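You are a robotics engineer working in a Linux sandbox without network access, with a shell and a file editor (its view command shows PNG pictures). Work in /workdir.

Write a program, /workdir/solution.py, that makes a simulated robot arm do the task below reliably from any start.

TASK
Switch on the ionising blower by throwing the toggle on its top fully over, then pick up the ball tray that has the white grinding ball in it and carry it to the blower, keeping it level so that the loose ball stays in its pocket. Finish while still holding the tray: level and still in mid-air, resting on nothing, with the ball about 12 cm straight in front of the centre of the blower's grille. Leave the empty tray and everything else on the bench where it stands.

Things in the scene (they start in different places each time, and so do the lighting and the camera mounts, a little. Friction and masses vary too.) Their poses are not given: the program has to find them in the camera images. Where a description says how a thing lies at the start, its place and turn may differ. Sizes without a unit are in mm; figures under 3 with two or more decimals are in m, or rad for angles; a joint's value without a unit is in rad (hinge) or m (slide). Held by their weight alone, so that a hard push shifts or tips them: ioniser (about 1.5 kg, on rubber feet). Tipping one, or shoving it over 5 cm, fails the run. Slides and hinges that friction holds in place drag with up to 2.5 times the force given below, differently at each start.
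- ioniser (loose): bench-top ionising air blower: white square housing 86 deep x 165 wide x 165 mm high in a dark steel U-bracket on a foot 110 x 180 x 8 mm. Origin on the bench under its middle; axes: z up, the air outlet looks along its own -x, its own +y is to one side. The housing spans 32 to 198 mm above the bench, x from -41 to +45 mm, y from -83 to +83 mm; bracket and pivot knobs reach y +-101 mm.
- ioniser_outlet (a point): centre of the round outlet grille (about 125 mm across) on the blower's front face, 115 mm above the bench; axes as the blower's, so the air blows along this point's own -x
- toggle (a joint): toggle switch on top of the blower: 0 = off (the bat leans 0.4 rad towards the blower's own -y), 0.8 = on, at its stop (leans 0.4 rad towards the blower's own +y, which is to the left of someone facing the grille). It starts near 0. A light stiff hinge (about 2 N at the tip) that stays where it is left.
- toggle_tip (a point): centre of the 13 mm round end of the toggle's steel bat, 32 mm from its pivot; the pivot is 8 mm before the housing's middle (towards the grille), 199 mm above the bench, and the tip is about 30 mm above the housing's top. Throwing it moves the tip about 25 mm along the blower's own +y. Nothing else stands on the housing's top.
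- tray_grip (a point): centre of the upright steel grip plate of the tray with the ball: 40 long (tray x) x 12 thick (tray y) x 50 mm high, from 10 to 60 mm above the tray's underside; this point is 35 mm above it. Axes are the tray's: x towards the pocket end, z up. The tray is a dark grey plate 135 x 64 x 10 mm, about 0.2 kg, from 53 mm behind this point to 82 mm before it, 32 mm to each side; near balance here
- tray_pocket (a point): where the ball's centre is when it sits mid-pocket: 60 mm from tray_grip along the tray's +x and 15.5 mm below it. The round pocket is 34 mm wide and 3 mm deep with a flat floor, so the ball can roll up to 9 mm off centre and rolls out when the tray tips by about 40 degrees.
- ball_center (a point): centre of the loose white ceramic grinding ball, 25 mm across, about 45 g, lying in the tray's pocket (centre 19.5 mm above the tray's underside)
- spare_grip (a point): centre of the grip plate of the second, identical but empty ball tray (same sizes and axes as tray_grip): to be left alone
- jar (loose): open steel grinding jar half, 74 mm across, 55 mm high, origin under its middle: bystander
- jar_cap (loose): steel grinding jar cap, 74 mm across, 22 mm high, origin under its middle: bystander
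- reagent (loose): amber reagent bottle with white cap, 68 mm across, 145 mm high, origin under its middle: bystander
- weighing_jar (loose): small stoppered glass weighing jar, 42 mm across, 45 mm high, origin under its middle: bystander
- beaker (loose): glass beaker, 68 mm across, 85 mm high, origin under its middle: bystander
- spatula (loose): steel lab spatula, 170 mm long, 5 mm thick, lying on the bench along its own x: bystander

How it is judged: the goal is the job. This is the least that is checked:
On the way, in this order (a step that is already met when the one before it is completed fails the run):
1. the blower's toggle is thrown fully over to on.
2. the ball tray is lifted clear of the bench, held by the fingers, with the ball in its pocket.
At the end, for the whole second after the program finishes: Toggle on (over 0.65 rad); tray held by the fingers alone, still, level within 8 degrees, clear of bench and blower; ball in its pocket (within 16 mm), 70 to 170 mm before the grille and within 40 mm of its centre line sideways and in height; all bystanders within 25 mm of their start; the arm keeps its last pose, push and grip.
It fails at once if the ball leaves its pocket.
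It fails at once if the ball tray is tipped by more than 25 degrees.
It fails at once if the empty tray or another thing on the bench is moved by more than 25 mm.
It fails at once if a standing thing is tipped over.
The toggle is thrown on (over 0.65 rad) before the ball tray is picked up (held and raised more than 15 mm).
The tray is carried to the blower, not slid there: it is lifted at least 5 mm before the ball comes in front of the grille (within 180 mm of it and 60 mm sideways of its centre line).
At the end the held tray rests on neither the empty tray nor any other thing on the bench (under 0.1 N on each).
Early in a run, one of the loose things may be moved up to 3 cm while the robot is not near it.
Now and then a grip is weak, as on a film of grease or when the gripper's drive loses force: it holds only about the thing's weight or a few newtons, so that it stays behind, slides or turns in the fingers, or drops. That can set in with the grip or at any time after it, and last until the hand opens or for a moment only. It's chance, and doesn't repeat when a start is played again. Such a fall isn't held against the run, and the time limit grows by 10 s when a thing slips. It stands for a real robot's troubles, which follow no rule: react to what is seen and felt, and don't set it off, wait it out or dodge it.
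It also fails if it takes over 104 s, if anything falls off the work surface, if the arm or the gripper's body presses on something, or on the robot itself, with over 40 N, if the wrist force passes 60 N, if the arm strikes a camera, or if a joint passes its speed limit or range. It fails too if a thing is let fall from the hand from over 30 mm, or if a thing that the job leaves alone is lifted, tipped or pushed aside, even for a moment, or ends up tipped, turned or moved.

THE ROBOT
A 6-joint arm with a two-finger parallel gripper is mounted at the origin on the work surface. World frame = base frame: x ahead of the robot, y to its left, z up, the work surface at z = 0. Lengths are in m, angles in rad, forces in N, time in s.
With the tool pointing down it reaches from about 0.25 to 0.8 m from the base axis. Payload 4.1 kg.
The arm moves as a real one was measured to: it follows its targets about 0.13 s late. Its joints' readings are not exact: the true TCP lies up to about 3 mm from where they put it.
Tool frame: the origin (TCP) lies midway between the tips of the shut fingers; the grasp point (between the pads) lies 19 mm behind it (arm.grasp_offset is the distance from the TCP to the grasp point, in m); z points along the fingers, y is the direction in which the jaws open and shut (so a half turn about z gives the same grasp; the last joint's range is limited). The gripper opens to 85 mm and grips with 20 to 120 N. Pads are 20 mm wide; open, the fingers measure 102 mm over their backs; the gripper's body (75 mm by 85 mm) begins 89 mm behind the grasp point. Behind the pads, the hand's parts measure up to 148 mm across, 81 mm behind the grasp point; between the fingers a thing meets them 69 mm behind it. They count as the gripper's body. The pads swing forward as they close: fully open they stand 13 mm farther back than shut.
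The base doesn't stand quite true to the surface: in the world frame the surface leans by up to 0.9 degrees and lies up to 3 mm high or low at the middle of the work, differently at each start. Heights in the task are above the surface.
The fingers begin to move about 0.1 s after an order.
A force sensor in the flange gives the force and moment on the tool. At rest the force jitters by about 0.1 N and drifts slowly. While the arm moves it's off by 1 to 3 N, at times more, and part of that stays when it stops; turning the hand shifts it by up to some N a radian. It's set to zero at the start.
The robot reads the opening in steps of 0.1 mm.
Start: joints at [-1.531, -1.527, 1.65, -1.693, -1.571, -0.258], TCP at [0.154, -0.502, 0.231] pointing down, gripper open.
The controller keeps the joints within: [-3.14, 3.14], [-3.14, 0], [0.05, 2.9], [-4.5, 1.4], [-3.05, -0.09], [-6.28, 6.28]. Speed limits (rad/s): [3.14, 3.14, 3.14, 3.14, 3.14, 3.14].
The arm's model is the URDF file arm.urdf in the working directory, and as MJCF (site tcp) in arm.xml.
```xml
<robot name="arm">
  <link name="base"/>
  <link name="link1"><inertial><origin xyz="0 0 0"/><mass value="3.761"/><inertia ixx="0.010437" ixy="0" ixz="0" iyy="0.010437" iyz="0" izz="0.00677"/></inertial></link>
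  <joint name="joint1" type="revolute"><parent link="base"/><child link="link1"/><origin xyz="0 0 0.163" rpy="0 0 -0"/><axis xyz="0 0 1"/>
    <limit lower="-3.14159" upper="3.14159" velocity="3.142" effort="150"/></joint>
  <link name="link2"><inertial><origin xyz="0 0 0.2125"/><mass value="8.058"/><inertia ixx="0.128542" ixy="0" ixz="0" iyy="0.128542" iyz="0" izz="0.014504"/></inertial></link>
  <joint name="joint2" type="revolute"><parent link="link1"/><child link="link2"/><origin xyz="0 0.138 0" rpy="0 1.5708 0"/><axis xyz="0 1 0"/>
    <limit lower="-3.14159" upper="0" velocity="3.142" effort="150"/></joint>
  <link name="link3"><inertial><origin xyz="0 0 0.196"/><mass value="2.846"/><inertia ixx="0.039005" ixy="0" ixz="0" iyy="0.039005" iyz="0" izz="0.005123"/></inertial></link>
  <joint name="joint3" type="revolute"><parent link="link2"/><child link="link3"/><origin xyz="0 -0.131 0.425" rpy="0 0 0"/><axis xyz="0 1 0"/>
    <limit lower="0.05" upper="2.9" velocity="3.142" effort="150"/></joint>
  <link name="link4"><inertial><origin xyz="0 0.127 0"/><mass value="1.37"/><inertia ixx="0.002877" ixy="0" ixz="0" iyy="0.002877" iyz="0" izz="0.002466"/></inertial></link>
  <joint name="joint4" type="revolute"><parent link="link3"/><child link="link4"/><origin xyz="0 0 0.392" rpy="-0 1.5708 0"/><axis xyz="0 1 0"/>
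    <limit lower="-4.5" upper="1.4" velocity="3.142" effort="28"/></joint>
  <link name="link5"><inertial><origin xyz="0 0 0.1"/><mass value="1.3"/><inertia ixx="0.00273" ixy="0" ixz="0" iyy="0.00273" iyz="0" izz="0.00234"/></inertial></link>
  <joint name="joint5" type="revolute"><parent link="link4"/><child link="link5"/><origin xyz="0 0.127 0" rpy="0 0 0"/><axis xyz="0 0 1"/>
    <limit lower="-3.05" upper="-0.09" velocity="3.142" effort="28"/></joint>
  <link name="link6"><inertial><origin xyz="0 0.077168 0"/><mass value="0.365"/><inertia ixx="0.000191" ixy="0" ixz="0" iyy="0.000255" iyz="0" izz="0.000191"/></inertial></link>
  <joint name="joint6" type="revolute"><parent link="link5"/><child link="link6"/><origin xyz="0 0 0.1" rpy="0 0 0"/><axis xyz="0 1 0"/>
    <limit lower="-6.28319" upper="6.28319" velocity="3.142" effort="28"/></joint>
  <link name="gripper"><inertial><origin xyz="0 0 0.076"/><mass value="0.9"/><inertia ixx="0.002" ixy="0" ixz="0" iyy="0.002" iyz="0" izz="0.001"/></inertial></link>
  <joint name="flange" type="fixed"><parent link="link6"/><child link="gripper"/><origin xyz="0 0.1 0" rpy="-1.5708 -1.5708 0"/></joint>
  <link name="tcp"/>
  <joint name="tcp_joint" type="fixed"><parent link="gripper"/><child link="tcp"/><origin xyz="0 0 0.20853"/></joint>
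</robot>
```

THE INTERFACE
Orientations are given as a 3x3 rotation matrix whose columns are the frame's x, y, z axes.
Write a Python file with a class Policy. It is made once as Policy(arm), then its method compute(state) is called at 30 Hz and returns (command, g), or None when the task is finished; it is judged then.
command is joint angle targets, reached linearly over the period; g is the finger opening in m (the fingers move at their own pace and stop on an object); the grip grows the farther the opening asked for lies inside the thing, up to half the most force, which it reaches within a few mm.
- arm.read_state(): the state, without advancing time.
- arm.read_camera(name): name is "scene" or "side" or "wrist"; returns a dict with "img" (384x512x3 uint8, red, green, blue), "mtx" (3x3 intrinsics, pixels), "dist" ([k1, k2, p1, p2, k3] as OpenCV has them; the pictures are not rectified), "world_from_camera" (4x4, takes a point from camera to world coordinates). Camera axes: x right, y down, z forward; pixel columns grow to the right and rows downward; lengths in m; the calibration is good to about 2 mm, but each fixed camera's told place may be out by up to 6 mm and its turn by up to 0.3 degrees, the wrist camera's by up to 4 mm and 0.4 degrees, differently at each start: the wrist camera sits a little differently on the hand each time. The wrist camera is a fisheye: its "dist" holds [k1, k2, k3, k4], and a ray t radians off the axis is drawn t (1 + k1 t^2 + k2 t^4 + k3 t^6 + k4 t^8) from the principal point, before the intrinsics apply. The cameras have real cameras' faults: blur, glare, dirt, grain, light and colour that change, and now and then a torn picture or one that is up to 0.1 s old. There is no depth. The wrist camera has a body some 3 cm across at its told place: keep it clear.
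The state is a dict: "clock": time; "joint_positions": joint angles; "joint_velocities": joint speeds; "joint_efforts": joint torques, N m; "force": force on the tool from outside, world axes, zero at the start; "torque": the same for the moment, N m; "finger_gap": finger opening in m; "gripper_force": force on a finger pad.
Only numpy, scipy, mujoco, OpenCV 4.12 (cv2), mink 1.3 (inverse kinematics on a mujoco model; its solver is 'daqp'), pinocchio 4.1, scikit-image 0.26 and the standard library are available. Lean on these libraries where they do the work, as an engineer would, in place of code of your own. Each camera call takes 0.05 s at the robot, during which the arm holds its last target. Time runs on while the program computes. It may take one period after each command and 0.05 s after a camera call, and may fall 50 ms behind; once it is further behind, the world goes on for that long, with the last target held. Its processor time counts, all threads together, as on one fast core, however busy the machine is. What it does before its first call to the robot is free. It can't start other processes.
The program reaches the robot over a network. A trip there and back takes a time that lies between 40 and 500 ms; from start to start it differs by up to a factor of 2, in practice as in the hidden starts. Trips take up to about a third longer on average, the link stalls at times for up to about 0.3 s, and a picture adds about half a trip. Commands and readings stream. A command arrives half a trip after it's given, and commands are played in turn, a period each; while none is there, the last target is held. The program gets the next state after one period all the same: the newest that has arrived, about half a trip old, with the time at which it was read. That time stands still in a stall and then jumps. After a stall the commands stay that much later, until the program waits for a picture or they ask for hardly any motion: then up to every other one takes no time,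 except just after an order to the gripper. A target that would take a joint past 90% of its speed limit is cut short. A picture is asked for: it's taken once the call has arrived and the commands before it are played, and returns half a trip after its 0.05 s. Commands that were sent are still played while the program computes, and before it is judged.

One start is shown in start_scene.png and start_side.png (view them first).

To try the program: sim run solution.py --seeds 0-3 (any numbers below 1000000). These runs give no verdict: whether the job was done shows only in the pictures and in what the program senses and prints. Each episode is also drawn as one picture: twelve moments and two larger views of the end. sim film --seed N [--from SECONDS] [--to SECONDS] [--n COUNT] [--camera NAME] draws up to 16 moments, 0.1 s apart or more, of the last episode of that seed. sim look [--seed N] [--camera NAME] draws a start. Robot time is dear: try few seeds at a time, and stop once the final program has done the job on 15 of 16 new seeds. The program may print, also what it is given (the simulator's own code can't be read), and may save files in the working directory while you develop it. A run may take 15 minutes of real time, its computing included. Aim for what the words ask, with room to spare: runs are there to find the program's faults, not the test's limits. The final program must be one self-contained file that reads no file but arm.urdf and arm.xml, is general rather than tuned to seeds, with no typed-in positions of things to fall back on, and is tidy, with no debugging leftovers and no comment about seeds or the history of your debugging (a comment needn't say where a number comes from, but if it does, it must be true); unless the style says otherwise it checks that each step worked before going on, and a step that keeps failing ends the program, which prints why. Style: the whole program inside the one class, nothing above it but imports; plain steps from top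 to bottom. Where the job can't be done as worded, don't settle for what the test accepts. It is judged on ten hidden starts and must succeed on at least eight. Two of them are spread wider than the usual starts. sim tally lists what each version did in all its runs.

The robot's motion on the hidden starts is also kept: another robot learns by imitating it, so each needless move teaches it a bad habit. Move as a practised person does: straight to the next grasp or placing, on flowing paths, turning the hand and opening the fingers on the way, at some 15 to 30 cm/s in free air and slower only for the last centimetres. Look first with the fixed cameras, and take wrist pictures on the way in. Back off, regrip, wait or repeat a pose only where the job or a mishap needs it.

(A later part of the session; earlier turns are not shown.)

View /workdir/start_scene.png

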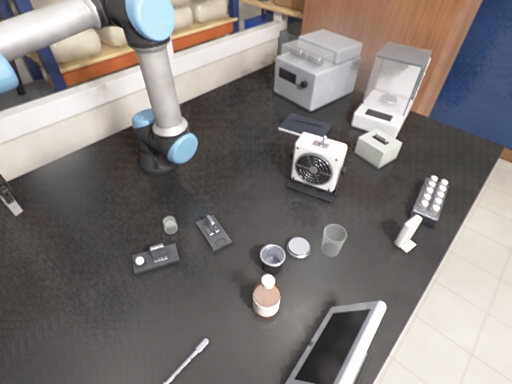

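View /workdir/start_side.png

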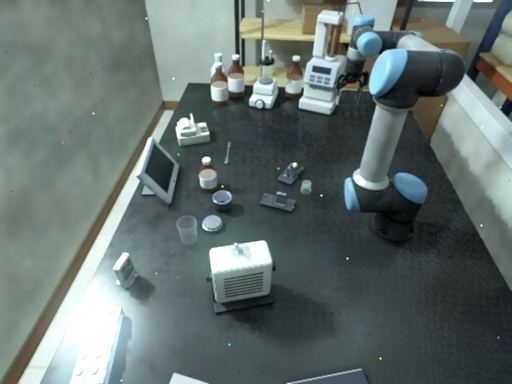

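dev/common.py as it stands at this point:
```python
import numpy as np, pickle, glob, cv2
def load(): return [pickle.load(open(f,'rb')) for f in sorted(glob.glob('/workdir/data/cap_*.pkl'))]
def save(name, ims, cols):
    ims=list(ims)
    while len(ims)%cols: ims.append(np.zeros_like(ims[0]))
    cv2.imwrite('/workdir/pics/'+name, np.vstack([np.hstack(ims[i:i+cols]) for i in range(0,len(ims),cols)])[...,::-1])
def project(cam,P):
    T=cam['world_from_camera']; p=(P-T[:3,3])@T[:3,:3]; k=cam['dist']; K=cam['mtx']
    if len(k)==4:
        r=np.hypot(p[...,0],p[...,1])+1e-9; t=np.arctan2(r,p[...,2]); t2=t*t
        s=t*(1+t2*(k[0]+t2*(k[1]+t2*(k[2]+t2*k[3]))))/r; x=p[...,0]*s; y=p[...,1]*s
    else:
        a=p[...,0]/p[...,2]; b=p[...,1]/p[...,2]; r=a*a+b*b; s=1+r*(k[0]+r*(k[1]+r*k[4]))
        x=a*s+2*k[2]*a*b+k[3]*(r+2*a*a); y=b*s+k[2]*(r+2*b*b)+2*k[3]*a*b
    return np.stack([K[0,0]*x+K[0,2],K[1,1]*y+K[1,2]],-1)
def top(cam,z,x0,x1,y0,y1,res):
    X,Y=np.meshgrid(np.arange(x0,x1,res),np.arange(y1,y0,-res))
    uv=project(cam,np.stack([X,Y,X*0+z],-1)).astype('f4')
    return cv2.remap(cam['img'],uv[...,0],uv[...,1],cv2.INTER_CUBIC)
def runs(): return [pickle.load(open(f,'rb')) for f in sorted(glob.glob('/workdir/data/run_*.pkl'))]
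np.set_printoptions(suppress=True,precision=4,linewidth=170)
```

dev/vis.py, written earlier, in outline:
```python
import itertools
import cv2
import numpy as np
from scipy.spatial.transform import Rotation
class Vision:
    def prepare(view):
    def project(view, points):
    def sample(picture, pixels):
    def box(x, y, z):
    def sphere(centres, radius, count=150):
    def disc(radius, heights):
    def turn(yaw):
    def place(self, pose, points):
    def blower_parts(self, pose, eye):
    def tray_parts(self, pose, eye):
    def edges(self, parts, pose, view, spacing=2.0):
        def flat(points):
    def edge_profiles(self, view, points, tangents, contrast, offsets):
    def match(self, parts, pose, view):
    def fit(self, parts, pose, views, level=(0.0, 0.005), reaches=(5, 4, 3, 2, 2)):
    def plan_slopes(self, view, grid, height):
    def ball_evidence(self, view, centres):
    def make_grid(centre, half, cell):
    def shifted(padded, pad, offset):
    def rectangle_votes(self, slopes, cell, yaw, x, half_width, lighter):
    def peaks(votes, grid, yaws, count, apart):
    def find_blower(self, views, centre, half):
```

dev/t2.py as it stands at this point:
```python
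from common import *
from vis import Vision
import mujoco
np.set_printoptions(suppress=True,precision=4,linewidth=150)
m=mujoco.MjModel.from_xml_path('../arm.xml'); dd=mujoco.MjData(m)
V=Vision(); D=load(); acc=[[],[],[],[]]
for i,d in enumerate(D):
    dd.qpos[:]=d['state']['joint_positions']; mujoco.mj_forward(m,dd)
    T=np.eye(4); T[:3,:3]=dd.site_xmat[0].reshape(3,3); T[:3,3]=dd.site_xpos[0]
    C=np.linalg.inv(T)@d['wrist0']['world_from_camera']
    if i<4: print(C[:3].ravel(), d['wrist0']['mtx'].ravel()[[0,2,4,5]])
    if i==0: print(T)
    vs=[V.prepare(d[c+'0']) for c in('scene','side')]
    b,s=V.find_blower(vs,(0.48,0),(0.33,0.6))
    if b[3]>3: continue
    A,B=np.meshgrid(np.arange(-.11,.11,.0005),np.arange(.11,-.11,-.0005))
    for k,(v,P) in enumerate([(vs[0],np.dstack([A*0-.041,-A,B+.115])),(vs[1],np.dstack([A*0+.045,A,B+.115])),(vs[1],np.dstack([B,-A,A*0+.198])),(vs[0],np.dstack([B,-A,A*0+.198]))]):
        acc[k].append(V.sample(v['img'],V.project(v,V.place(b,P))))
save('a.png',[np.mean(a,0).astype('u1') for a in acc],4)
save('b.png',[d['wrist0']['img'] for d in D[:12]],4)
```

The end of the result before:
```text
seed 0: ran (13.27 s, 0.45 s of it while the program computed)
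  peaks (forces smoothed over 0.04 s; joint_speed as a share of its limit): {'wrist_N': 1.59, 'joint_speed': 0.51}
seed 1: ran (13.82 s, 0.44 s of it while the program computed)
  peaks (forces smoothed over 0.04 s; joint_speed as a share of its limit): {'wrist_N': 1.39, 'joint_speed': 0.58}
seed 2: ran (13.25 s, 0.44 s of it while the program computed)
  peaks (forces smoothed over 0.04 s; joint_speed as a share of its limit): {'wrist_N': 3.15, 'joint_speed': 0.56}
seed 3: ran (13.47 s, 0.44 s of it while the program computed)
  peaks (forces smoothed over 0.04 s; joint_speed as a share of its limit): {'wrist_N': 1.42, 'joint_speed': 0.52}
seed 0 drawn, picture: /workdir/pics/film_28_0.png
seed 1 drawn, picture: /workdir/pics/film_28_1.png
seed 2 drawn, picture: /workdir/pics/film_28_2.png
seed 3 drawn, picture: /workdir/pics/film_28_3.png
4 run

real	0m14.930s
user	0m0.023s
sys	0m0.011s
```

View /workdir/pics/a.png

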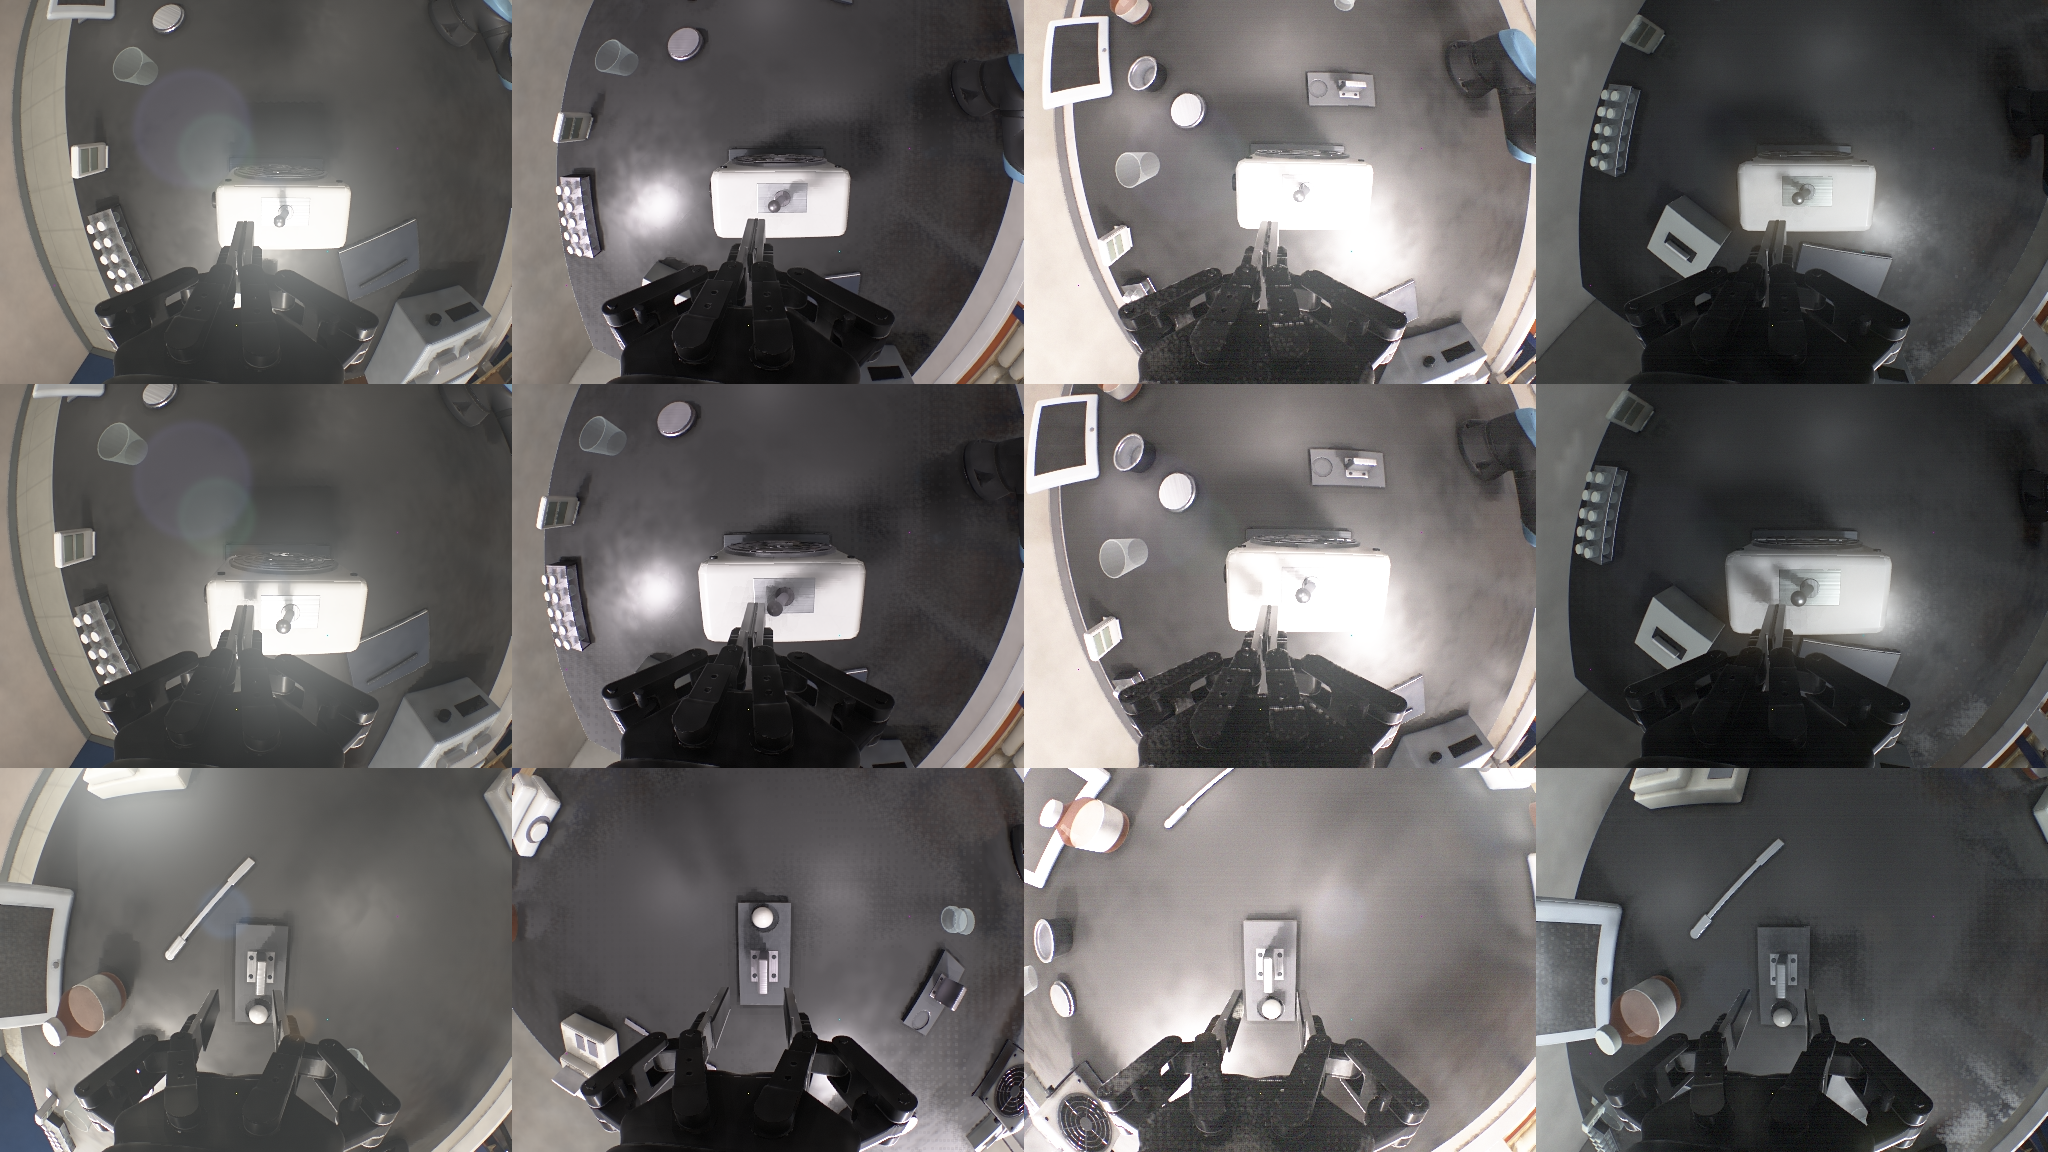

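```bash
cd /workdir/dev; cat > t3.py <<'E'
from common import *
from vis import Vision
import mujoco
m=mujoco.MjModel.from_xml_path('../arm.xml'); dd=mujoco.MjData(m)
def fk(q):
    dd.qpos[:]=q; mujoco.mj_forward(m,dd)
    T=np.eye(4); T[:3,:3]=dd.site_xmat[0].reshape(3,3); T[:3,3]=dd.site_xpos[0]; return T
V=Vision()
def crop(v,uvs,half=80,S=3,m=None):
    m=uvs[0].mean(0).round() if m is None else np.array(m,float)
    im=cv2.resize(cv2.getRectSubPix(v['img'],(2*half,2*half),tuple(m+.5)),None,fx=S,fy=S,interpolation=cv2.INTER_CUBIC)
    for uv,c in zip(uvs,[(255,0,0),(0,255,0),(0,200,255),(255,255,0)]):
      for p in (uv-m+half-.5)*S-.5: cv2.circle(im,tuple(p.round().astype(int).tolist()),1,c,-1)
    return im
if __name__=='__main__':
  ims=[[],[],[]]
  for r in runs():
    for k in (2,3,4):
        n,v,st,tg=r['pics'][k]; v=V.prepare(v); T=fk(st['joint_positions'])
        if k<4: b,s=V.find_blower([v],r['b'][:2],(.045,.045)); parts=V.blower_parts; o=r['b']
        else: b,*s=V.find_tray([v],r['p'][:2],(.045,.045)); parts=V.tray_parts; o=r['p']
        print(n,b,b-o,np.round(s,2),'track',T[:3,3]-tg[:3])
        uv=V.project(v,V.place(b,V.edges(parts,b,v)[0]))
        g=st['finger_gap']/2
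        f=V.box((0.010,),(-g-.0085,-g,g,g+.0085),(0,-.01,-.02,-.03))
        ims[k-2].append(crop(v,[uv,V.project(v,f@T[:3,:3].T+T[:3,3]),V.project(v,V.place(b,[(-.008,-.0125,.2285),(-.008,0,.199)]))]))
  save('a.png',sum(ims,[]),4)
E
python t3.py
```

View /workdir/pics/a.png

```text
hover [0.5204 0.4213 0.002  4.5945] [ 0.004   0.0148 -0.0011  3.1359] 0.61 track [-0.  0. -0.]
low [0.5207 0.4213 0.003  4.5991] [ 0.0043  0.0148 -0.0002  3.1405] 0.55 track [-0.  0. -0.]
tray [ 0.5658 -0.3194 -0.0018  2.0146] [-0.0131 -0.0043 -0.0004 -0.0422] [0.65 0.67] track [0. 0. 0.]
hover [ 0.4315  0.3434 -0.0014  1.7815] [ 0.0223 -0.0025  0.0018  0.0102] 0.7 track [-0. -0. -0.]
low [ 0.4307  0.3472 -0.001   4.9249] [0.0215 0.0013 0.0022 3.1536] 0.58 track [-0. -0. -0.]
tray [ 0.5385 -0.3435 -0.0026  3.6916] [ 0.0017  0.0033 -0.0022 -0.0342] [0.64 0.72] track [-0.  0. -0.]
hover [0.4605 0.2165 0.004  1.4032] [ 0.0042 -0.016  -0.003  -0.0225] 0.58 track [-0.  0.  0.]
low [0.4602 0.216  0.0047 1.4037] [ 0.0039 -0.0165 -0.0023 -0.022 ] 0.59 track [ 0. -0. -0.]
tray [ 0.4615 -0.308   0.001   2.4782] [ 0.0056  0.0015  0.0021 -0.0116] [0.67 0.55] track [ 0. -0.  0.]
hover [ 0.461   0.4453 -0.0016  2.0099] [ 0.0225 -0.0044 -0.002  -0.0075] 0.67 track [ 0. -0.  0.]
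low [0.4598 0.4485 0.0001 5.1514] [ 0.0213 -0.0012 -0.0004  3.1341] 0.65 track [ 0. -0.  0.]
tray [ 0.6204 -0.3202 -0.0019  2.0548] [ 0.0005  0.006  -0.0017 -0.0105] [0.69 0.69] track [-0.  0. -0.]
```

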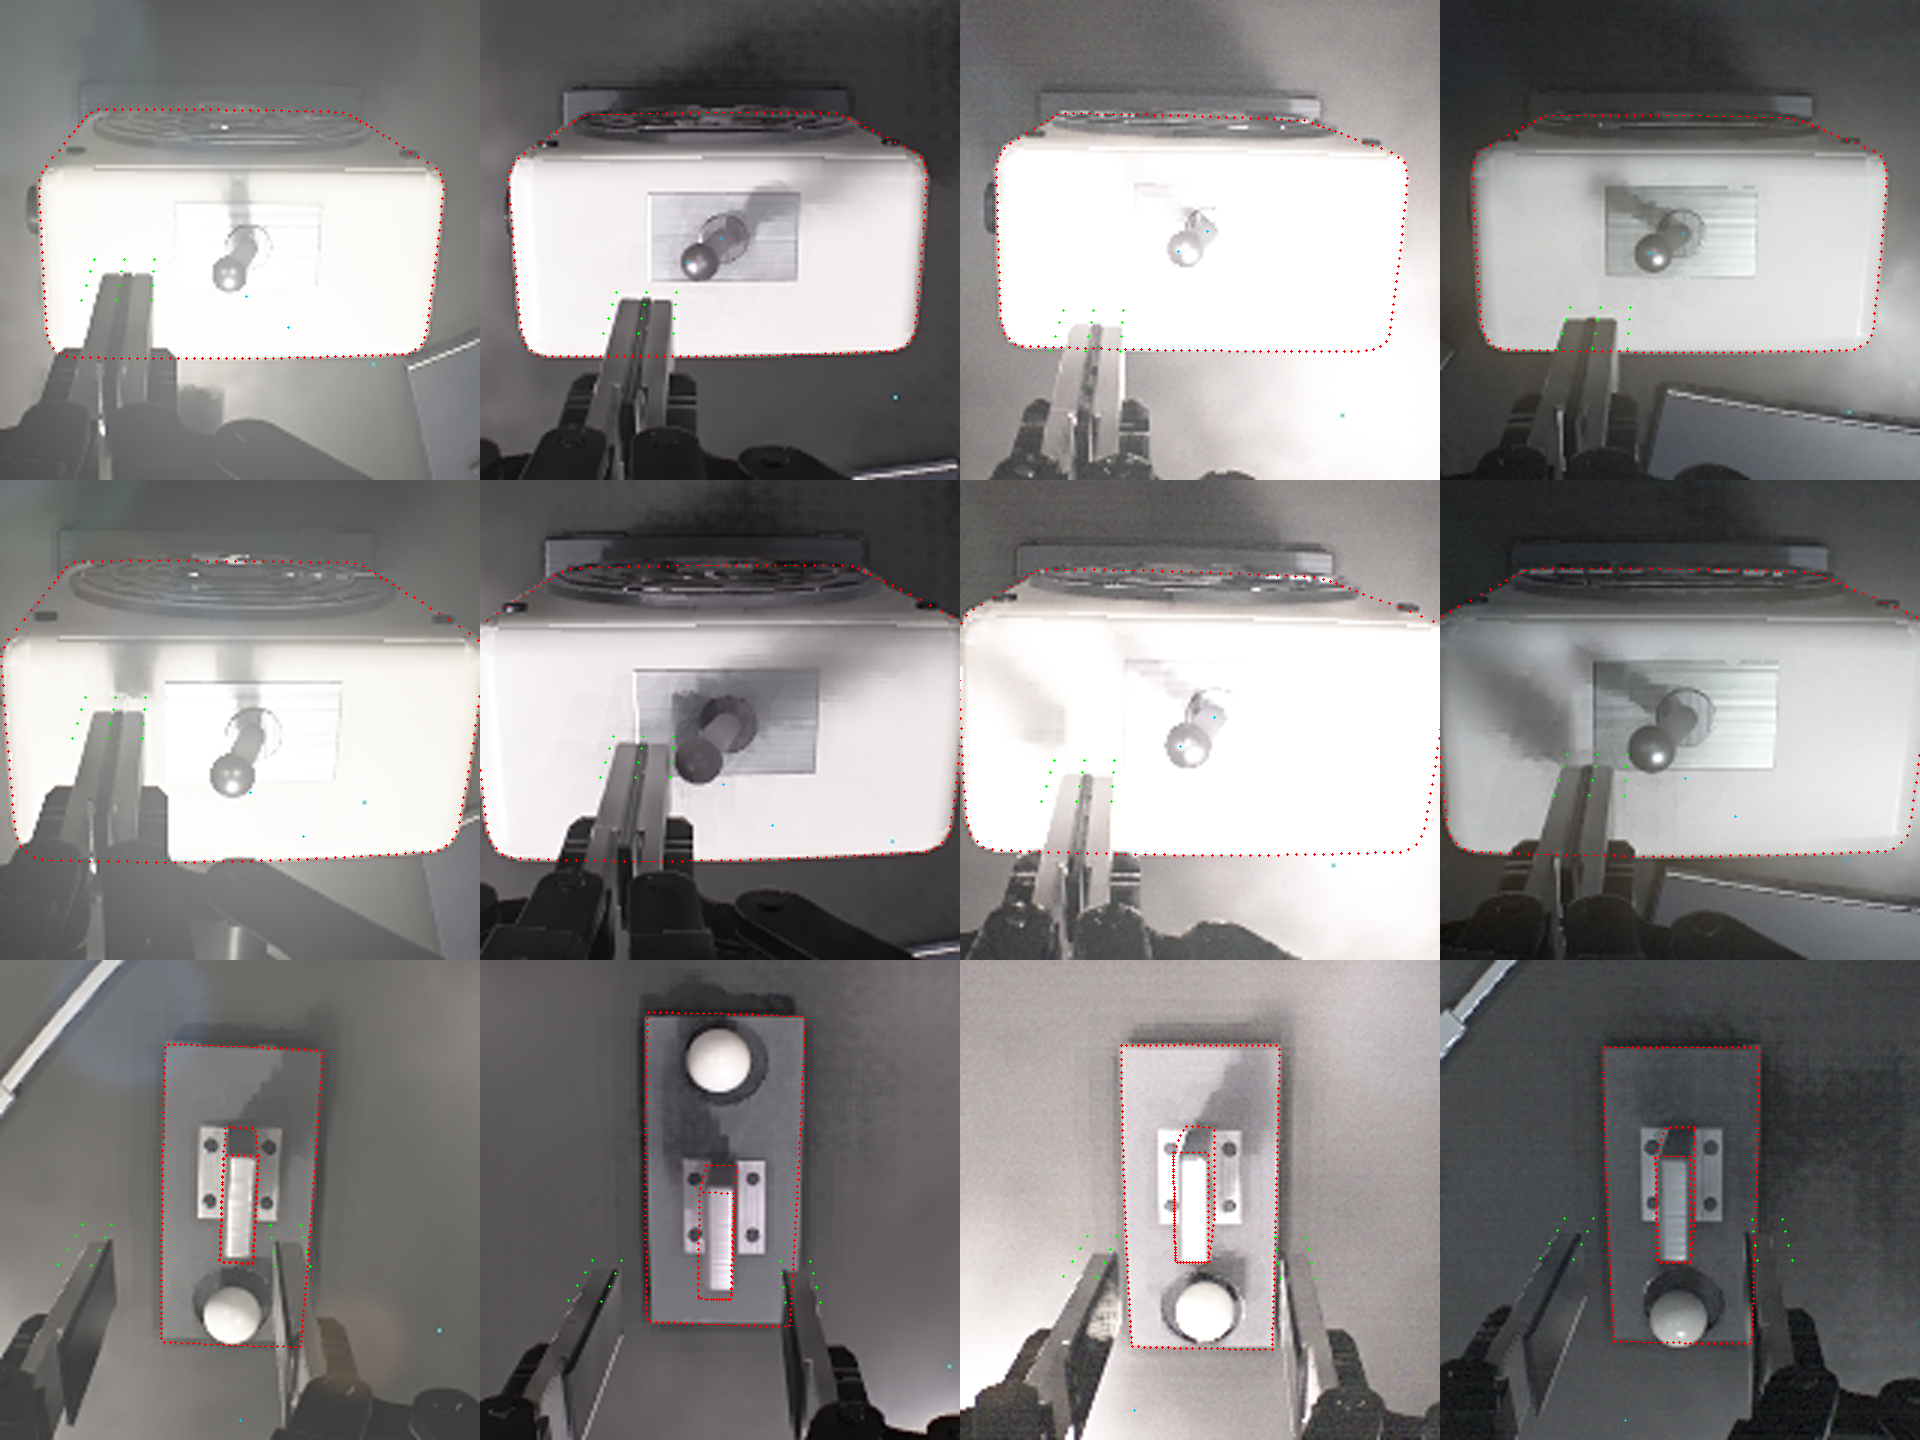

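```bash
cd /workdir; cat > solution.py <<'E'
import itertools

import cv2
import mink
import mujoco
import numpy as np
from scipy.ndimage import convolve1d


class Policy:
    """Throws the ioniser's toggle on, then holds the ball tray level in front of its grille.

    A thing's pose is (x, y, z, yaw, pitch). The hand always points down, so its target is (x, y, z, heading),
    the heading being the direction of the tool's x axis, on which side the wrist camera sits.
    Steps that take time are generators, which yield one command a period.
    """

    RATE = 30
    BENCH = ((0.48, 0.0), (0.33, 0.6))      # centre and half size of the area searched: what the arm can reach
    PIVOT = np.array([-0.008, 0.0, 0.199])  # of the toggle, in the blower's frame
    BAT, TIP_RADIUS, THROW = 0.032, 0.0065, 0.8
    FINGER_BACK = 0.0075                    # from the TCP to the back of a shut finger, near its tip
    PUSH_HEIGHT = 0.222
    POCKET = np.array([0.06, 0.0, 0.0195])  # ball's centre, from the tray's underside below the grip plate
    GRASP = np.array([0.0, 0.0, 0.025])     # TCP in the same frame
    BALL_GOAL = np.array([-0.161, 0.0, 0.118])
    OPEN = 0.045

    class Failure(Exception):
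        """A step kept failing."""

    def __init__(self, arm):
        cv2.setNumThreads(1)
        self.arm = arm
        self.kinematics = mink.Configuration(mujoco.MjModel.from_xml_path("arm.xml"))
        self.task = mink.FrameTask("tcp", "site", 1.0, 1.0)
        self.camera_error = np.zeros(3)
        self.steps = self.run()

    def compute(self, state):
        self.state = state
        try:
            return next(self.steps, None)
        except self.Failure as failure:
            print("Stopped:", failure)
            return None

    # ------------------------------------------------------------------ the job

    def run(self):
        self.joints, self.opening = np.array(self.state["joint_positions"]), self.state["finger_gap"]
        self.target = self.hand()
        self.survey()
        yield from self.switch_on()
        yield from self.reach_tray()
        yield from self.grip_tray()
        yield from self.carry_tray()

    def survey(self):
        """Find the blower, the ball tray and the tall bottle with the fixed cameras."""
        for _ in range(4):
            views = [self.look("scene"), self.look("side")]
            self.blower, blower_score = self.find_blower(views, *self.BENCH)
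            self.tray, tray_score, ball_score = self.find_tray(views, *self.BENCH)
            if blower_score > 0.4 and tray_score > 0.3 and ball_score > 0.25:
                return
        raise self.Failure("the fixed cameras do not show both the blower and a tray with a ball")

    def switch_on(self):
        self.opening = 0.0
        yield from self.move([(self.at_blower((-0.018, -0.045, 0.265)), 0.3)], ease=0.6)
        yield from self.wait(0.1)
        view = self.look("wrist")
        self.calibrate_wrist(view)
        self.blower, score = self.find_blower([view], self.blower[:2], (0.05, 0.05), self.blower)
        print('blower', score, self.camera_error, self.toggle_angle(view))
        lean = self.BAT * np.sin(self.THROW / 2)
        touch, end = np.array([-lean, lean]) - self.TIP_RADIUS - self.FINGER_BACK
        x, z = self.PIVOT[0], self.PUSH_HEIGHT
        yield from self.move([(self.at_blower((x, touch - 0.014, 0.25)), 0.12), (self.at_blower((x, touch - 0.01, z)), 0.1),
                              (self.at_blower((x, end, z)), 0.04)], ease=0.3)
        for k in range(4):
            yield from self.wait(0.3)
            view = self.look("wrist")
            b = self.fit(self.blower_parts, self.blower, [view])
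            print(k, b - self.blower, self.toggle_angle(view))
            if k < 3:
                yield from self.move([(self.at_blower((x, end + 0.001 * (k + 1), z)), 0.02)], ease=0.2)

    def reach_tray(self):
        heading = self.target[3] + self.wrap(2 * (self.tray[3] - self.target[3])) / 2
        away = self.target + np.r_[self.place(self.blower, (0, -0.008, 0.04)) - self.blower[:3], 0]
        yield from self.move([(away, 0.1)])
        self.opening = self.OPEN
        hover = np.r_[self.place(self.tray, (0, 0, 0.14)), heading]
        mid = (hover + away) / 2
        mid[2] = away[2]
        yield from self.move([(mid, 0.28), (hover, 0.28)])
        yield from self.wait(0.1)
        view = self.look("wrist")
        self.tray, *scores = self.find_tray([view], self.tray[:2], (0.05, 0.05))
        print('tray', scores)

    def grip_tray(self):
        heading = self.target[3] + self.wrap(2 * (self.tray[3] - self.target[3])) / 2
        grasp = np.r_[self.place(self.tray, self.GRASP), heading]
        yield from self.move([(grasp + (0, 0, 0.055, 0), 0.18), (grasp, 0.1)], ease=0.4)
        self.opening = 0.0
        yield from self.wait(1.0)
        self.look("wrist")

    def carry_tray(self):
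        yaw = self.blower[3] + np.clip(self.wrap(self.tray[3] - self.blower[3]), -1, 1)
        goal = np.r_[self.place(self.blower, self.BALL_GOAL) + self.turn(yaw) @ (self.GRASP - self.POCKET),
                     self.target[3] + self.wrap(yaw - self.tray[3])]
        up = np.r_[self.target[:2], goal[2] + 0.005, self.target[3]]
        yield from self.move([(up, 0.15), (goal, 0.18)], ease=0.8)
        yield from self.wait(0.5)
        self.look("wrist")
        yield from self.wait(0.5)

    # ------------------------------------------------------------------ moving

    @staticmethod
    def wrap(angle):
        return (angle + np.pi) % (2 * np.pi) - np.pi

    @staticmethod
    def turn(yaw, pitch=0.0):
        c, s, cp, sp = np.cos(yaw), np.sin(yaw), np.cos(pitch), np.sin(pitch)
        return np.array([[c * cp, -s, c * sp], [s * cp, c, s * sp], [-sp, 0, cp]])

    def place(self, pose, points):
        """World coordinates of points given in the frame of a thing at this pose."""
        return np.asarray(points) @ self.turn(*pose[3:]).T + pose[:3]

    def at_blower(self, point):
        """Hand target at a point in the blower's frame, the camera on the grille's side."""
        return np.r_[self.place(self.blower, point), self.target[3] + self.wrap(self.blower[3] + np.pi - self.target[3])]

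    def hand(self):
        """Where the joints' readings put the hand."""
        self.kinematics.update(np.array(self.state["joint_positions"]))
        frame = self.kinematics.get_transform_frame_to_world("tcp", "site").as_matrix()
        return np.r_[frame[:3, 3], np.arctan2(frame[1, 0], frame[0, 0])]

    def command(self, target):
        frame = np.eye(4)
        frame[:3, :3], frame[:3, 3] = self.turn(target[3]) * (1, -1, -1), target[:3]
        self.task.set_target(mink.SE3.from_matrix(frame))
        self.kinematics.update(self.joints)
        for _ in range(2):
            self.kinematics.integrate_inplace(mink.solve_ik(self.kinematics, [self.task], 1.0, "daqp", 1e-6), 1.0)
        self.target, self.joints = np.array(target), self.kinematics.q.copy()
        return self.joints, self.opening

    def move(self, legs, ease=0.5):
        """Run through (target, speed) legs without stopping; starts, corners and the end are eased over some seconds."""
        path = [self.target]
        for goal, speed in legs:
            step = goal - path[-1]
            seconds = np.hypot(np.linalg.norm(step[:3]), 0.14 * step[3]) / speed
            path += list(np.linspace(path[-1], goal, max(1, round(seconds * self.RATE)) + 1)[1:])
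        half = round(ease * self.RATE / 2)
        window = np.hanning(2 * half + 3)[1:-1]
        path = convolve1d(np.pad(path, ((half, half), (0, 0)), "edge"), window / window.sum(), axis=0, mode="nearest")
        for target in path[1:]:
            yield self.command(target)

    def wait(self, seconds):
        for _ in range(round(seconds * self.RATE)):
            yield self.joints, self.opening

    # ------------------------------------------------------------------ pictures

    def look(self, name):
        view = dict(self.arm.read_camera(name))
        if name == "wrist":
            view["world_from_camera"] = np.array(view["world_from_camera"])
            view["world_from_camera"][:3, 3] -= self.turn(self.target[3]) @ self.camera_error
        return self.prepare(view)

    @staticmethod
    def prepare(view):
        """Add a grey picture and its gradient, scaled by the local grain, to a camera reading."""
        grey = cv2.GaussianBlur(np.sqrt(view["img"].astype(np.float32).mean(axis=2) + 4.0), (0, 0), 0.8)
        slope = np.dstack([cv2.Sobel(grey, cv2.CV_32F, *order, scale=0.125) for order in ((1, 0), (0, 1))])
        grain = np.exp(cv2.blur(np.log(np.hypot(slope[..., 0], slope[..., 1]) + 0.01), (41, 41)))
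        view.update(grey=grey, slope=slope / grain[..., None], eye=view["world_from_camera"][:3, 3])
        return view

    @staticmethod
    def project(view, points):
        """Pixels of world points (any leading shape); points far outside the view land off the picture."""
        pose, k, mtx = view["world_from_camera"], view["dist"], view["mtx"]
        x, y, z = np.moveaxis((points - pose[:3, 3]) @ pose[:3, :3], -1, 0)
        if len(k) == 4:
            r = np.hypot(x, y) + 1e-9
            t = np.minimum(np.arctan2(r, z), 1.6)
            scale = t * np.polyval([*k[::-1], 1.0], t * t) / r
            u, v = x * scale, y * scale
        else:
            x, y = x / np.maximum(z, 1e-3), y / np.maximum(z, 1e-3)
            r2 = np.minimum(x * x + y * y, 1.5)
            scale = np.polyval([k[4], k[1], k[0], 1.0], r2)
            u = x * scale + 2 * k[2] * x * y + k[3] * (r2 + 2 * x * x)
            v = y * scale + 2 * k[3] * x * y + k[2] * (r2 + 2 * y * y)
        return np.stack([mtx[0, 0] * u + mtx[0, 2], mtx[1, 1] * v + mtx[1, 2]], axis=-1)

    @staticmethod
    def sample(picture, pixels):
        """Values of a picture at a 2-D array of pixels, zero outside it."""
        return cv2.remap(picture, pixels.astype(np.float32), None, cv2.INTER_LINEAR)

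    # ------------------------------------------------------------------ shapes
    # A shape is a function of the eye's place in the thing's frame. It lists convex parts, front to back, as
    # (points, contrast, hides): contrast is 1 if lighter than what is around it, -1 if darker, 0 if either.

    @staticmethod
    def box(x, y, z):
        return np.array(list(itertools.product(x, y, z)), float)

    @staticmethod
    def spheres(centres, radius, count):
        i = np.arange(count) + 0.5
        z = 1 - 2 * i / count
        unit = np.c_[np.sqrt(1 - z * z) * np.cos(2.39996 * i), np.sqrt(1 - z * z) * np.sin(2.39996 * i), z]
        return (np.atleast_2d(centres)[:, None] + radius * unit).reshape(-1, 3)

    def blower_parts(self, eye):
        r = 0.011
        parts = [(self.spheres(self.box((r - 0.041, 0.045 - r), (r - 0.0825, 0.0825 - r), (r + 0.032, 0.198 - r)), r, 100), 1, False)]
        facing = eye[0] / np.linalg.norm(eye - (0, 0, 0.115))
        if facing < -0.45:
            a = np.linspace(0, 2 * np.pi, 24, endpoint=False)
            parts.append((np.c_[np.full(24, -0.043), 0.064 * np.cos(a), 0.115 + 0.064 * np.sin(a)], -1, False))
        elif facing > 0.45:
            parts.append((self.box((0.045,), (-0.055, 0.055), (0.063, 0.162)), -1, False))
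        return parts

    def tray_parts(self, eye):
        return [(self.box((-0.02, 0.02), (-0.006, 0.006), (0.06,)), 0, False),
                (self.box((-0.02, 0.02), (-0.006, 0.006), (0.013, 0.06)), 0, True),
                (self.box((-0.053, 0.082), (-0.032, 0.032), (0.01,)), 0, False)]

    def finger_parts(self, eye):
        return [(np.vstack([self.box((0.007,), (-0.0067, 0.0067), (0.0,)), self.box((0.007,), (-0.0085, 0.0085), (0.03,))]), -1, False)]

    def outline(self, parts, pose, view):
        """A thing's outline in a view: points and tangents in the thing's frame, and each point's contrast."""
        eye = (view["eye"] - pose[:3]) @ self.turn(*pose[3:])
        shapes = parts(eye)
        x, y, z = shapes[-1][0].mean(axis=0) - eye
        axes = self.turn(np.arctan2(y, x), np.arctan2(np.hypot(x, y), z))

        def flat(points):
            local = (points - eye) @ axes
            return view["mtx"][0, 0] * local[:, :2] / local[:, 2:]

        found, covers = [], []
        for cloud, contrast, hides in shapes:
            ring = cloud[cv2.convexHull(flat(cloud).astype(np.float32), returnPoints=False)[:, 0]]
            ring = np.vstack([ring, ring[:1]])
            along = np.r_[0, np.cumsum(np.linalg.norm(np.diff(flat(ring), axis=0), axis=1))]
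            at = np.arange(1.0, along[-1], max(2.0, along[-1] / 150))
            points = np.column_stack([np.interp(at, along, c) for c in ring.T])
            tangents = np.diff(ring, axis=0)[np.searchsorted(along, at) - 1]
            tangents /= np.linalg.norm(tangents, axis=1, keepdims=True)
            seen = np.ones(len(points), bool)
            for cover in covers:
                seen &= [cv2.pointPolygonTest(cover, tuple(p), True) < -1.0 for p in flat(points)]
            if hides:
                covers.append(flat(ring).astype(np.float32))
            found.append(np.c_[points, tangents, np.full(len(points), contrast)][seen])
        found = np.vstack(found)
        return found[:, :3], found[:, 3:6], found[:, 6]

    def profiles(self, outline, pose, view, offsets):
        """An outline's pixels and inward normals, and the gradient across and along it at offsets from it."""
        points, tangents, contrast = outline
        pixels = self.project(view, self.place(pose, points))
        along = self.project(view, self.place(pose, points + 1e-4 * tangents)) - pixels
        along /= np.linalg.norm(along, axis=1, keepdims=True) + 1e-12
        normals = np.c_[-along[:, 1], along[:, 0]]
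        slope = self.sample(view["slope"], pixels[:, None] + offsets[:, None] * normals[:, None])
        across = np.einsum("nkd,nd->nk", slope, normals)
        across = np.where(contrast[:, None] == 0, np.abs(across), across * contrast[:, None])
        return pixels, normals, across, np.abs(np.einsum("nkd,nd->nk", slope, along))

    def match(self, parts, pose, view):
        """How well a thing's outline at this pose agrees with a picture: near 0 by chance, 1 at best."""
        _, _, across, along = self.profiles(self.outline(parts, pose, view), pose, view, np.array([-0.7, 0.0, 0.7]))
        return np.mean(np.max((across * np.abs(across) - along ** 2) / (across ** 2 + along ** 2 + 4.0), axis=1))

    def fit(self, parts, start, views, spread=(0.03, 0.03, 0.005, 0.3, 1e-4), reaches=(5, 4, 3, 2, 2)):
        """Pull a pose onto the edges within reach (pixels); spread is how far off the starting pose may be."""
        pose = np.array(start, float)
        outlines = [self.outline(parts, pose, view) for view in views]
        for reach in reaches:
            offsets = np.arange(-reach, reach + 0.01, 0.5)
            rows, misses = [np.diag(np.reciprocal(spread))], [(start - pose) / spread]
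            for view, outline in zip(views, outlines):
                pixels, normals, across, along = self.profiles(outline, pose, view, offsets)
                merit = np.maximum(across - along, 0)
                best = np.clip(np.argmax(merit * np.exp(-0.5 * (offsets / reach) ** 2), axis=1), 2, len(offsets) - 3)
                index = np.arange(len(best))
                low, mid, high = (across[index, best + k] for k in (-2, 0, 2))
                miss = offsets[best] + np.clip((high - low) / (2 * np.maximum(2 * mid - low - high, 1e-6)), -0.7, 0.7)
                strength = merit[index, best] ** 2
                weight = 0.5 * np.sqrt(strength / (strength + 4.0)) / (1 + (2 * miss / reach) ** 2)
                moved = [self.project(view, self.place(pose + step, outline[0])) - pixels for step in 1e-4 * np.eye(5)]
                rows.append(np.einsum("pnd,nd->np", np.array(moved), normals) * 1e4 * weight[:, None])
                misses.append(miss * weight)
            pose += np.linalg.lstsq(np.vstack(rows), np.concatenate(misses), rcond=None)[0]
        return pose

    # ------------------------------------------------------------------ finding things

    @staticmethod
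    def make_grid(centre, half, cell):
        x, y = (np.arange(c - h, c + h, cell) for c, h in zip(centre, half))
        return np.dstack([*np.meshgrid(x, y, indexing="ij"), np.zeros((len(x), len(y)))])

    def plan_slopes(self, view, grid):
        """The picture's gradient on a level grid, in the grid's axes, squashed to under unit length."""
        pixels = self.project(view, grid).astype(np.float32)
        slope = self.sample(view["slope"], pixels)
        size = np.hypot(slope[..., 0], slope[..., 1])
        plan = np.dstack([(slope * np.gradient(pixels, axis=axis)).sum(axis=2) for axis in (0, 1)])
        return plan * (size / np.sqrt(size ** 2 + 4.0) / (np.hypot(plan[..., 0], plan[..., 1]) + 1e-9))[..., None]

    def ball_evidence(self, view, centres):
        """How much each of a 2-D array of world points looks like the centre of the white ball: 0 to 1."""
        pixels = self.project(view, centres)
        radius = view["mtx"][0, 0] * 0.0125 / np.linalg.norm(centres - view["eye"], axis=-1, keepdims=True)
        spokes = [radius * (np.cos(a), np.sin(a)) for a in np.arange(8) * np.pi / 4]
        steps = [self.sample(view["grey"], pixels + 0.5 * s) - self.sample(view["grey"], pixels + 1.45 * s) for s in spokes]
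        step = np.maximum(np.sort(steps, axis=0)[1:4].mean(axis=0), 0)
        return step / (step + 0.15 * self.sample(view["grey"], pixels) + 1e-6)

    @staticmethod
    def shifted(plan, cell, offset):
        """For each cell of a plan, less its 10 cm border, the value at this offset from it."""
        pad = round(0.1 / cell)
        i, j = np.rint(offset / cell).astype(int) + pad
        return plan[i:i + plan.shape[0] - 2 * pad, j:j + plan.shape[1] - 2 * pad]

    def rectangle_votes(self, slopes, cell, yaw, ends, half_width, lighter=False):
        """Mean edge evidence along a level rectangle turned by yaw, with its origin at each cell of a plan."""
        axes = self.turn(yaw)[:2, :2].astype(np.float32)
        u, v = (np.array([slope @ axis for slope in slopes]) for axis in axes.T)
        u, v = (u * np.abs(u), v * np.abs(v)) if lighter else (u * u - v * v, v * v - u * u)
        u, v = (cv2.GaussianBlur(m.mean(axis=0), (3, 3), 0.7) for m in (u, v))
        far = -1 if lighter else 1
        xs, ys = np.arange(ends[0] + 0.005, ends[1], 0.01), np.arange(0.004 - half_width, half_width, 0.008)
        sides = [(u, [(ends[0], y) for y in ys]), (far * u, [(ends[1], y) for y in ys]),
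                 (v, [(x, -half_width) for x in xs]), (far * v, [(x, half_width) for x in xs])]
        votes = [self.shifted(plan, cell, axes @ point) for plan, points in sides for point in points]
        return sum(votes) / len(votes)

    def peaks(self, votes, grid, cell, yaws, count):
        """The best few poses, over 2 cm apart, in a stack of votes with a layer for each yaw."""
        grid, best, poses = self.shifted(grid, cell, np.zeros(2)), np.max(votes, axis=0), []
        for _ in range(count):
            i, j = np.unravel_index(np.argmax(best), best.shape)
            poses.append(np.r_[grid[i, j], yaws[np.argmax([layer[i, j] for layer in votes])], 0.0])
            best[np.linalg.norm(grid - grid[i, j], axis=2) < 0.022] = -np.inf
        return poses

    def find_blower(self, views, centre, half, before=None):
        """The blower's pose within an area, and its score. An earlier pose tells its front from its back."""
        cell = 0.005 if before is None else 0.003
        grid = self.make_grid(centre, np.add(half, 0.1), cell)
        slopes = [self.plan_slopes(view, grid + (0, 0, 0.194)) for view in views]
        yaws = np.radians(np.arange(0, 180, 7.5)) if before is None else before[3] + np.radians(np.arange(-30, 31, 3))
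        votes = [self.rectangle_votes(slopes, cell, yaw, (-0.04, 0.044), 0.081, lighter=True) for yaw in yaws]
        poses = [self.fit(self.blower_parts, pose + (0, 0, 0, flip, 0), views, reaches=(7, 5, 4, 3, 2, 2))
                 for pose in self.peaks(votes, grid, cell, yaws, 4) for flip in ((0, np.pi) if before is None else (0,))]
        scores = [np.mean([self.match(self.blower_parts, pose, view) for view in views]) for pose in poses]
        return self.fit(self.blower_parts, poses[np.argmax(scores)], views), max(scores)

    def find_tray(self, views, centre, half):
        """The ball tray's pose within an area, and the scores of its outline and of its ball."""
        cell = 0.003
        grid = self.make_grid(centre, np.add(half, 0.1), cell)
        plate, top = ([self.plan_slopes(view, grid + (0, 0, z)) for view in views] for z in (0.009, 0.06))
        ball = np.mean([self.ball_evidence(view, grid + (0, 0, self.POCKET[2])) for view in views], axis=0)
        ball = cv2.dilate(ball, np.ones((5, 5), np.uint8))
        yaws = np.radians(np.arange(0, 360, 7.5))
        votes = [self.rectangle_votes(plate, cell, yaw, (-0.053, 0.082), 0.032)
                 + 0.3 * self.rectangle_votes(top, cell, yaw, (-0.02, 0.02), 0.006)
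                 + 0.6 * self.shifted(ball, cell, self.turn(yaw)[:2] @ self.POCKET) for yaw in yaws]
        found = []
        for pose in self.peaks(votes, grid, cell, yaws, 5):
            pose = self.fit(self.tray_parts, pose, views, reaches=(4, 3, 2, 2))
            pocket = self.place(pose, self.make_grid((0, 0), (0.0101, 0.0101), 0.002) + self.POCKET)
            found.append((pose, np.mean([self.match(self.tray_parts, pose, view) for view in views]),
                          np.mean([self.ball_evidence(view, pocket).max() for view in views])))
        return max(found, key=lambda f: f[1] + f[2])

    def calibrate_wrist(self, view):
        """Learn the wrist camera's offset from where it shows the shut fingertips, and correct this view by it."""
        hand = np.r_[self.target, 0.0]
        seen = self.fit(self.finger_parts, hand, [view], (0.004, 0.004, 1e-4, 1e-4, 1e-4), (7, 6, 4, 3, 2, 2))
        error = (seen - hand)[:3]
        self.camera_error = self.camera_error + error @ self.turn(hand[3])
        view["world_from_camera"][:3, 3] -= error

    def toggle_angle(self, view):
        """The toggle's angle, from where its round end lies against the housing, and how clearly that shows."""
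        end = self.spheres((0, 0, 0), self.TIP_RADIUS, 200)
        angles = np.arange(-0.1, 0.95, 0.015)
        leans = angles - self.THROW / 2
        tips = self.place(self.blower, self.PIVOT + self.BAT * np.c_[0 * leans, np.sin(leans), np.cos(leans)])
        scores = [self.match(lambda eye: [(end, -1, False)], np.r_[tip, 0, 0], view) for tip in tips]
        return angles[np.argmax(scores)], max(scores)
E
cat > dev/wrap.py <<'E'


import pickle, time
np.set_printoptions(suppress=True, precision=4, linewidth=170)
Base = Policy
class Policy(Base):
    def __init__(s, arm):
        s.log = {'pics': [], 'tr': []}; s.fn='data/run_%d.pkl' % time.time_ns()
        super().__init__(arm)
        print(s.fn)
    def look(s, name):
        v = super().look(name)
        s.log['pics'].append((name, {k: np.array(v[k]) for k in ('img', 'mtx', 'dist', 'world_from_camera')}, s.arm.read_state(), s.target.copy(),
                              {k: np.array(getattr(s, k)) for k in ('blower', 'tray', 'camera_error') if hasattr(s, k)}))
        return v
    def compute(s, state):
        c = super().compute(state)
        s.log['tr'].append((state, s.target.copy(), s.opening))
        if c is None or len(s.log['tr']) % 45 == 0:
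            s.log['end']={k: np.array(getattr(s, k)) for k in ('blower', 'tray', 'camera_error') if hasattr(s, k)}
            pickle.dump(s.log, open(s.fn, 'wb'))
        return c
E
cat > dev/go.sh <<'E'
cd /workdir; cat solution.py dev/wrap.py > dev/logged.py; sim run dev/logged.py --seeds $1 | tee -a dev/runs.txt
E
mkdir data/old; mv data/run_* data/old; bash dev/go.sh 0-3
```

```text
seed 0: ran (22.9 s, 0.55 s of it while the program computed)
  peaks (forces smoothed over 0.04 s; joint_speed as a share of its limit): {'wrist_N': 6.81, 'joint_speed': 0.36}
  printed:
    data/run_1799214026052422118.pkl
    blower 0.5135443003316659 [-0.0004 -0.0013 -0.    ] (np.float64(0.06499999999999997), np.float64(0.8632606691297605))
    0 [-0.0003 -0.0003  0.0003  0.0032  0.    ] (np.float64(0.77), np.float64(0.8873484507891334))
    1 [-0.0003 -0.0003  0.0003  0.0027  0.    ] (np.float64(0.815), np.float64(0.877753610140382))
    2 [-0.0007 -0.0002  0.0004  0.0042 -0.    ] (np.float64(0.83), np.float64(0.8802349405921802))
    3 [-0.0013 -0.0001  0.0007  0.0058 -0.    ] (np.float64(0.845), np.float64(0.8950913359836924))
    tray [np.float64(0.6880683009463205), np.float32(0.5074578)]
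seed 1: ran (26.9 s, 0.58 s of it while the program computed)
  peaks (forces smoothed over 0.04 s; joint_speed as a share of its limit): {'wrist_N': 6.5, 'joint_speed': 0.32}
  printed:
    data/run_1799214026278629109.pkl
    blower 0.5976709656250816 [ 0.001  0.001 -0.   ] (np.float64(0.035), np.float64(0.6949679648172946))
    0 [ 0.0004  0.0001  0.0007 -0.0001 -0.    ] (np.float64(0.74), np.float64(0.7209743786776781))
    1 [ 0.0003  0.      0.0008 -0.0004 -0.    ] (np.float64(0.755), np.float64(0.7113423160385929))
    2 [-0.0002 -0.0004  0.0012  0.0013 -0.    ] (np.float64(0.77), np.float64(0.7087933427139529))
    3 [-0.0008 -0.0007  0.0015  0.0032 -0.    ] (np.float64(0.815), np.float64(0.7172722081627123))
    tray [np.float64(0.7039782614891411), np.float32(0.6884253)]
seed 2: ran (25.39 s, 0.57 s of it while the program computed)
  peaks (forces smoothed over 0.04 s; joint_speed as a share of its limit): {'wrist_N': 6.37, 'joint_speed': 0.32}
  printed:
    data/run_1799214026055171830.pkl
    blower 0.5247116006456979 [-0.0008 -0.0012 -0.    ] (np.float64(0.095), np.float64(0.8662774967165386))
    0 [ 0.0001 -0.0012  0.0001 -0.0063  0.    ] (np.float64(0.7999999999999999), np.float64(0.7386743715539041))
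    1 [-0.0002 -0.0011  0.0001 -0.0055  0.    ] (np.float64(0.815), np.float64(0.7391210276091257))
    2 [-0.0009 -0.0011  0.0004 -0.0043  0.    ] (np.float64(0.845), np.float64(0.7654851165975409))
    3 [-0.0013 -0.001   0.0007 -0.0031  0.    ] (np.float64(0.86), np.float64(0.793084803442975))
    tray [np.float64(0.6716249138822754), np.float32(0.68400836)]
seed 3: ran (25.49 s, 0.58 s of it while the program computed)
  peaks (forces smoothed over 0.04 s; joint_speed as a share of its limit): {'wrist_N': 9.18, 'joint_speed': 0.32}
  printed:
    data/run_1799214026052657408.pkl
    blower 0.5813371521663563 [ 0.0014 -0.0005 -0.    ] (np.float64(0.13999999999999999), np.float64(0.8326960892273455))
    0 [-0.0004 -0.0003  0.0001  0.0042 -0.    ] (np.float64(0.755), np.float64(0.8462480390139303))
    1 [-0.0004 -0.0003  0.0002  0.0043 -0.    ] (np.float64(0.785), np.float64(0.8499359783530637))
    2 [-0.0004 -0.0003  0.0002  0.0042 -0.    ] (np.float64(0.815), np.float64(0.8417227338183565))
    3 [-0.0005 -0.0003  0.0002  0.0041 -0.    ] (np.float64(0.845), np.float64(0.8621036022758896))
    tray [np.float64(0.7146916657349011), np.float32(0.7182661)]
seed 0 drawn, picture: /workdir/pics/film_32_0.png
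seed 1 drawn, picture: /workdir/pics/film_32_1.png
seed 2 drawn, picture: /workdir/pics/film_32_2.png
seed 3 drawn, picture: /workdir/pics/film_32_3.png
4 run
```

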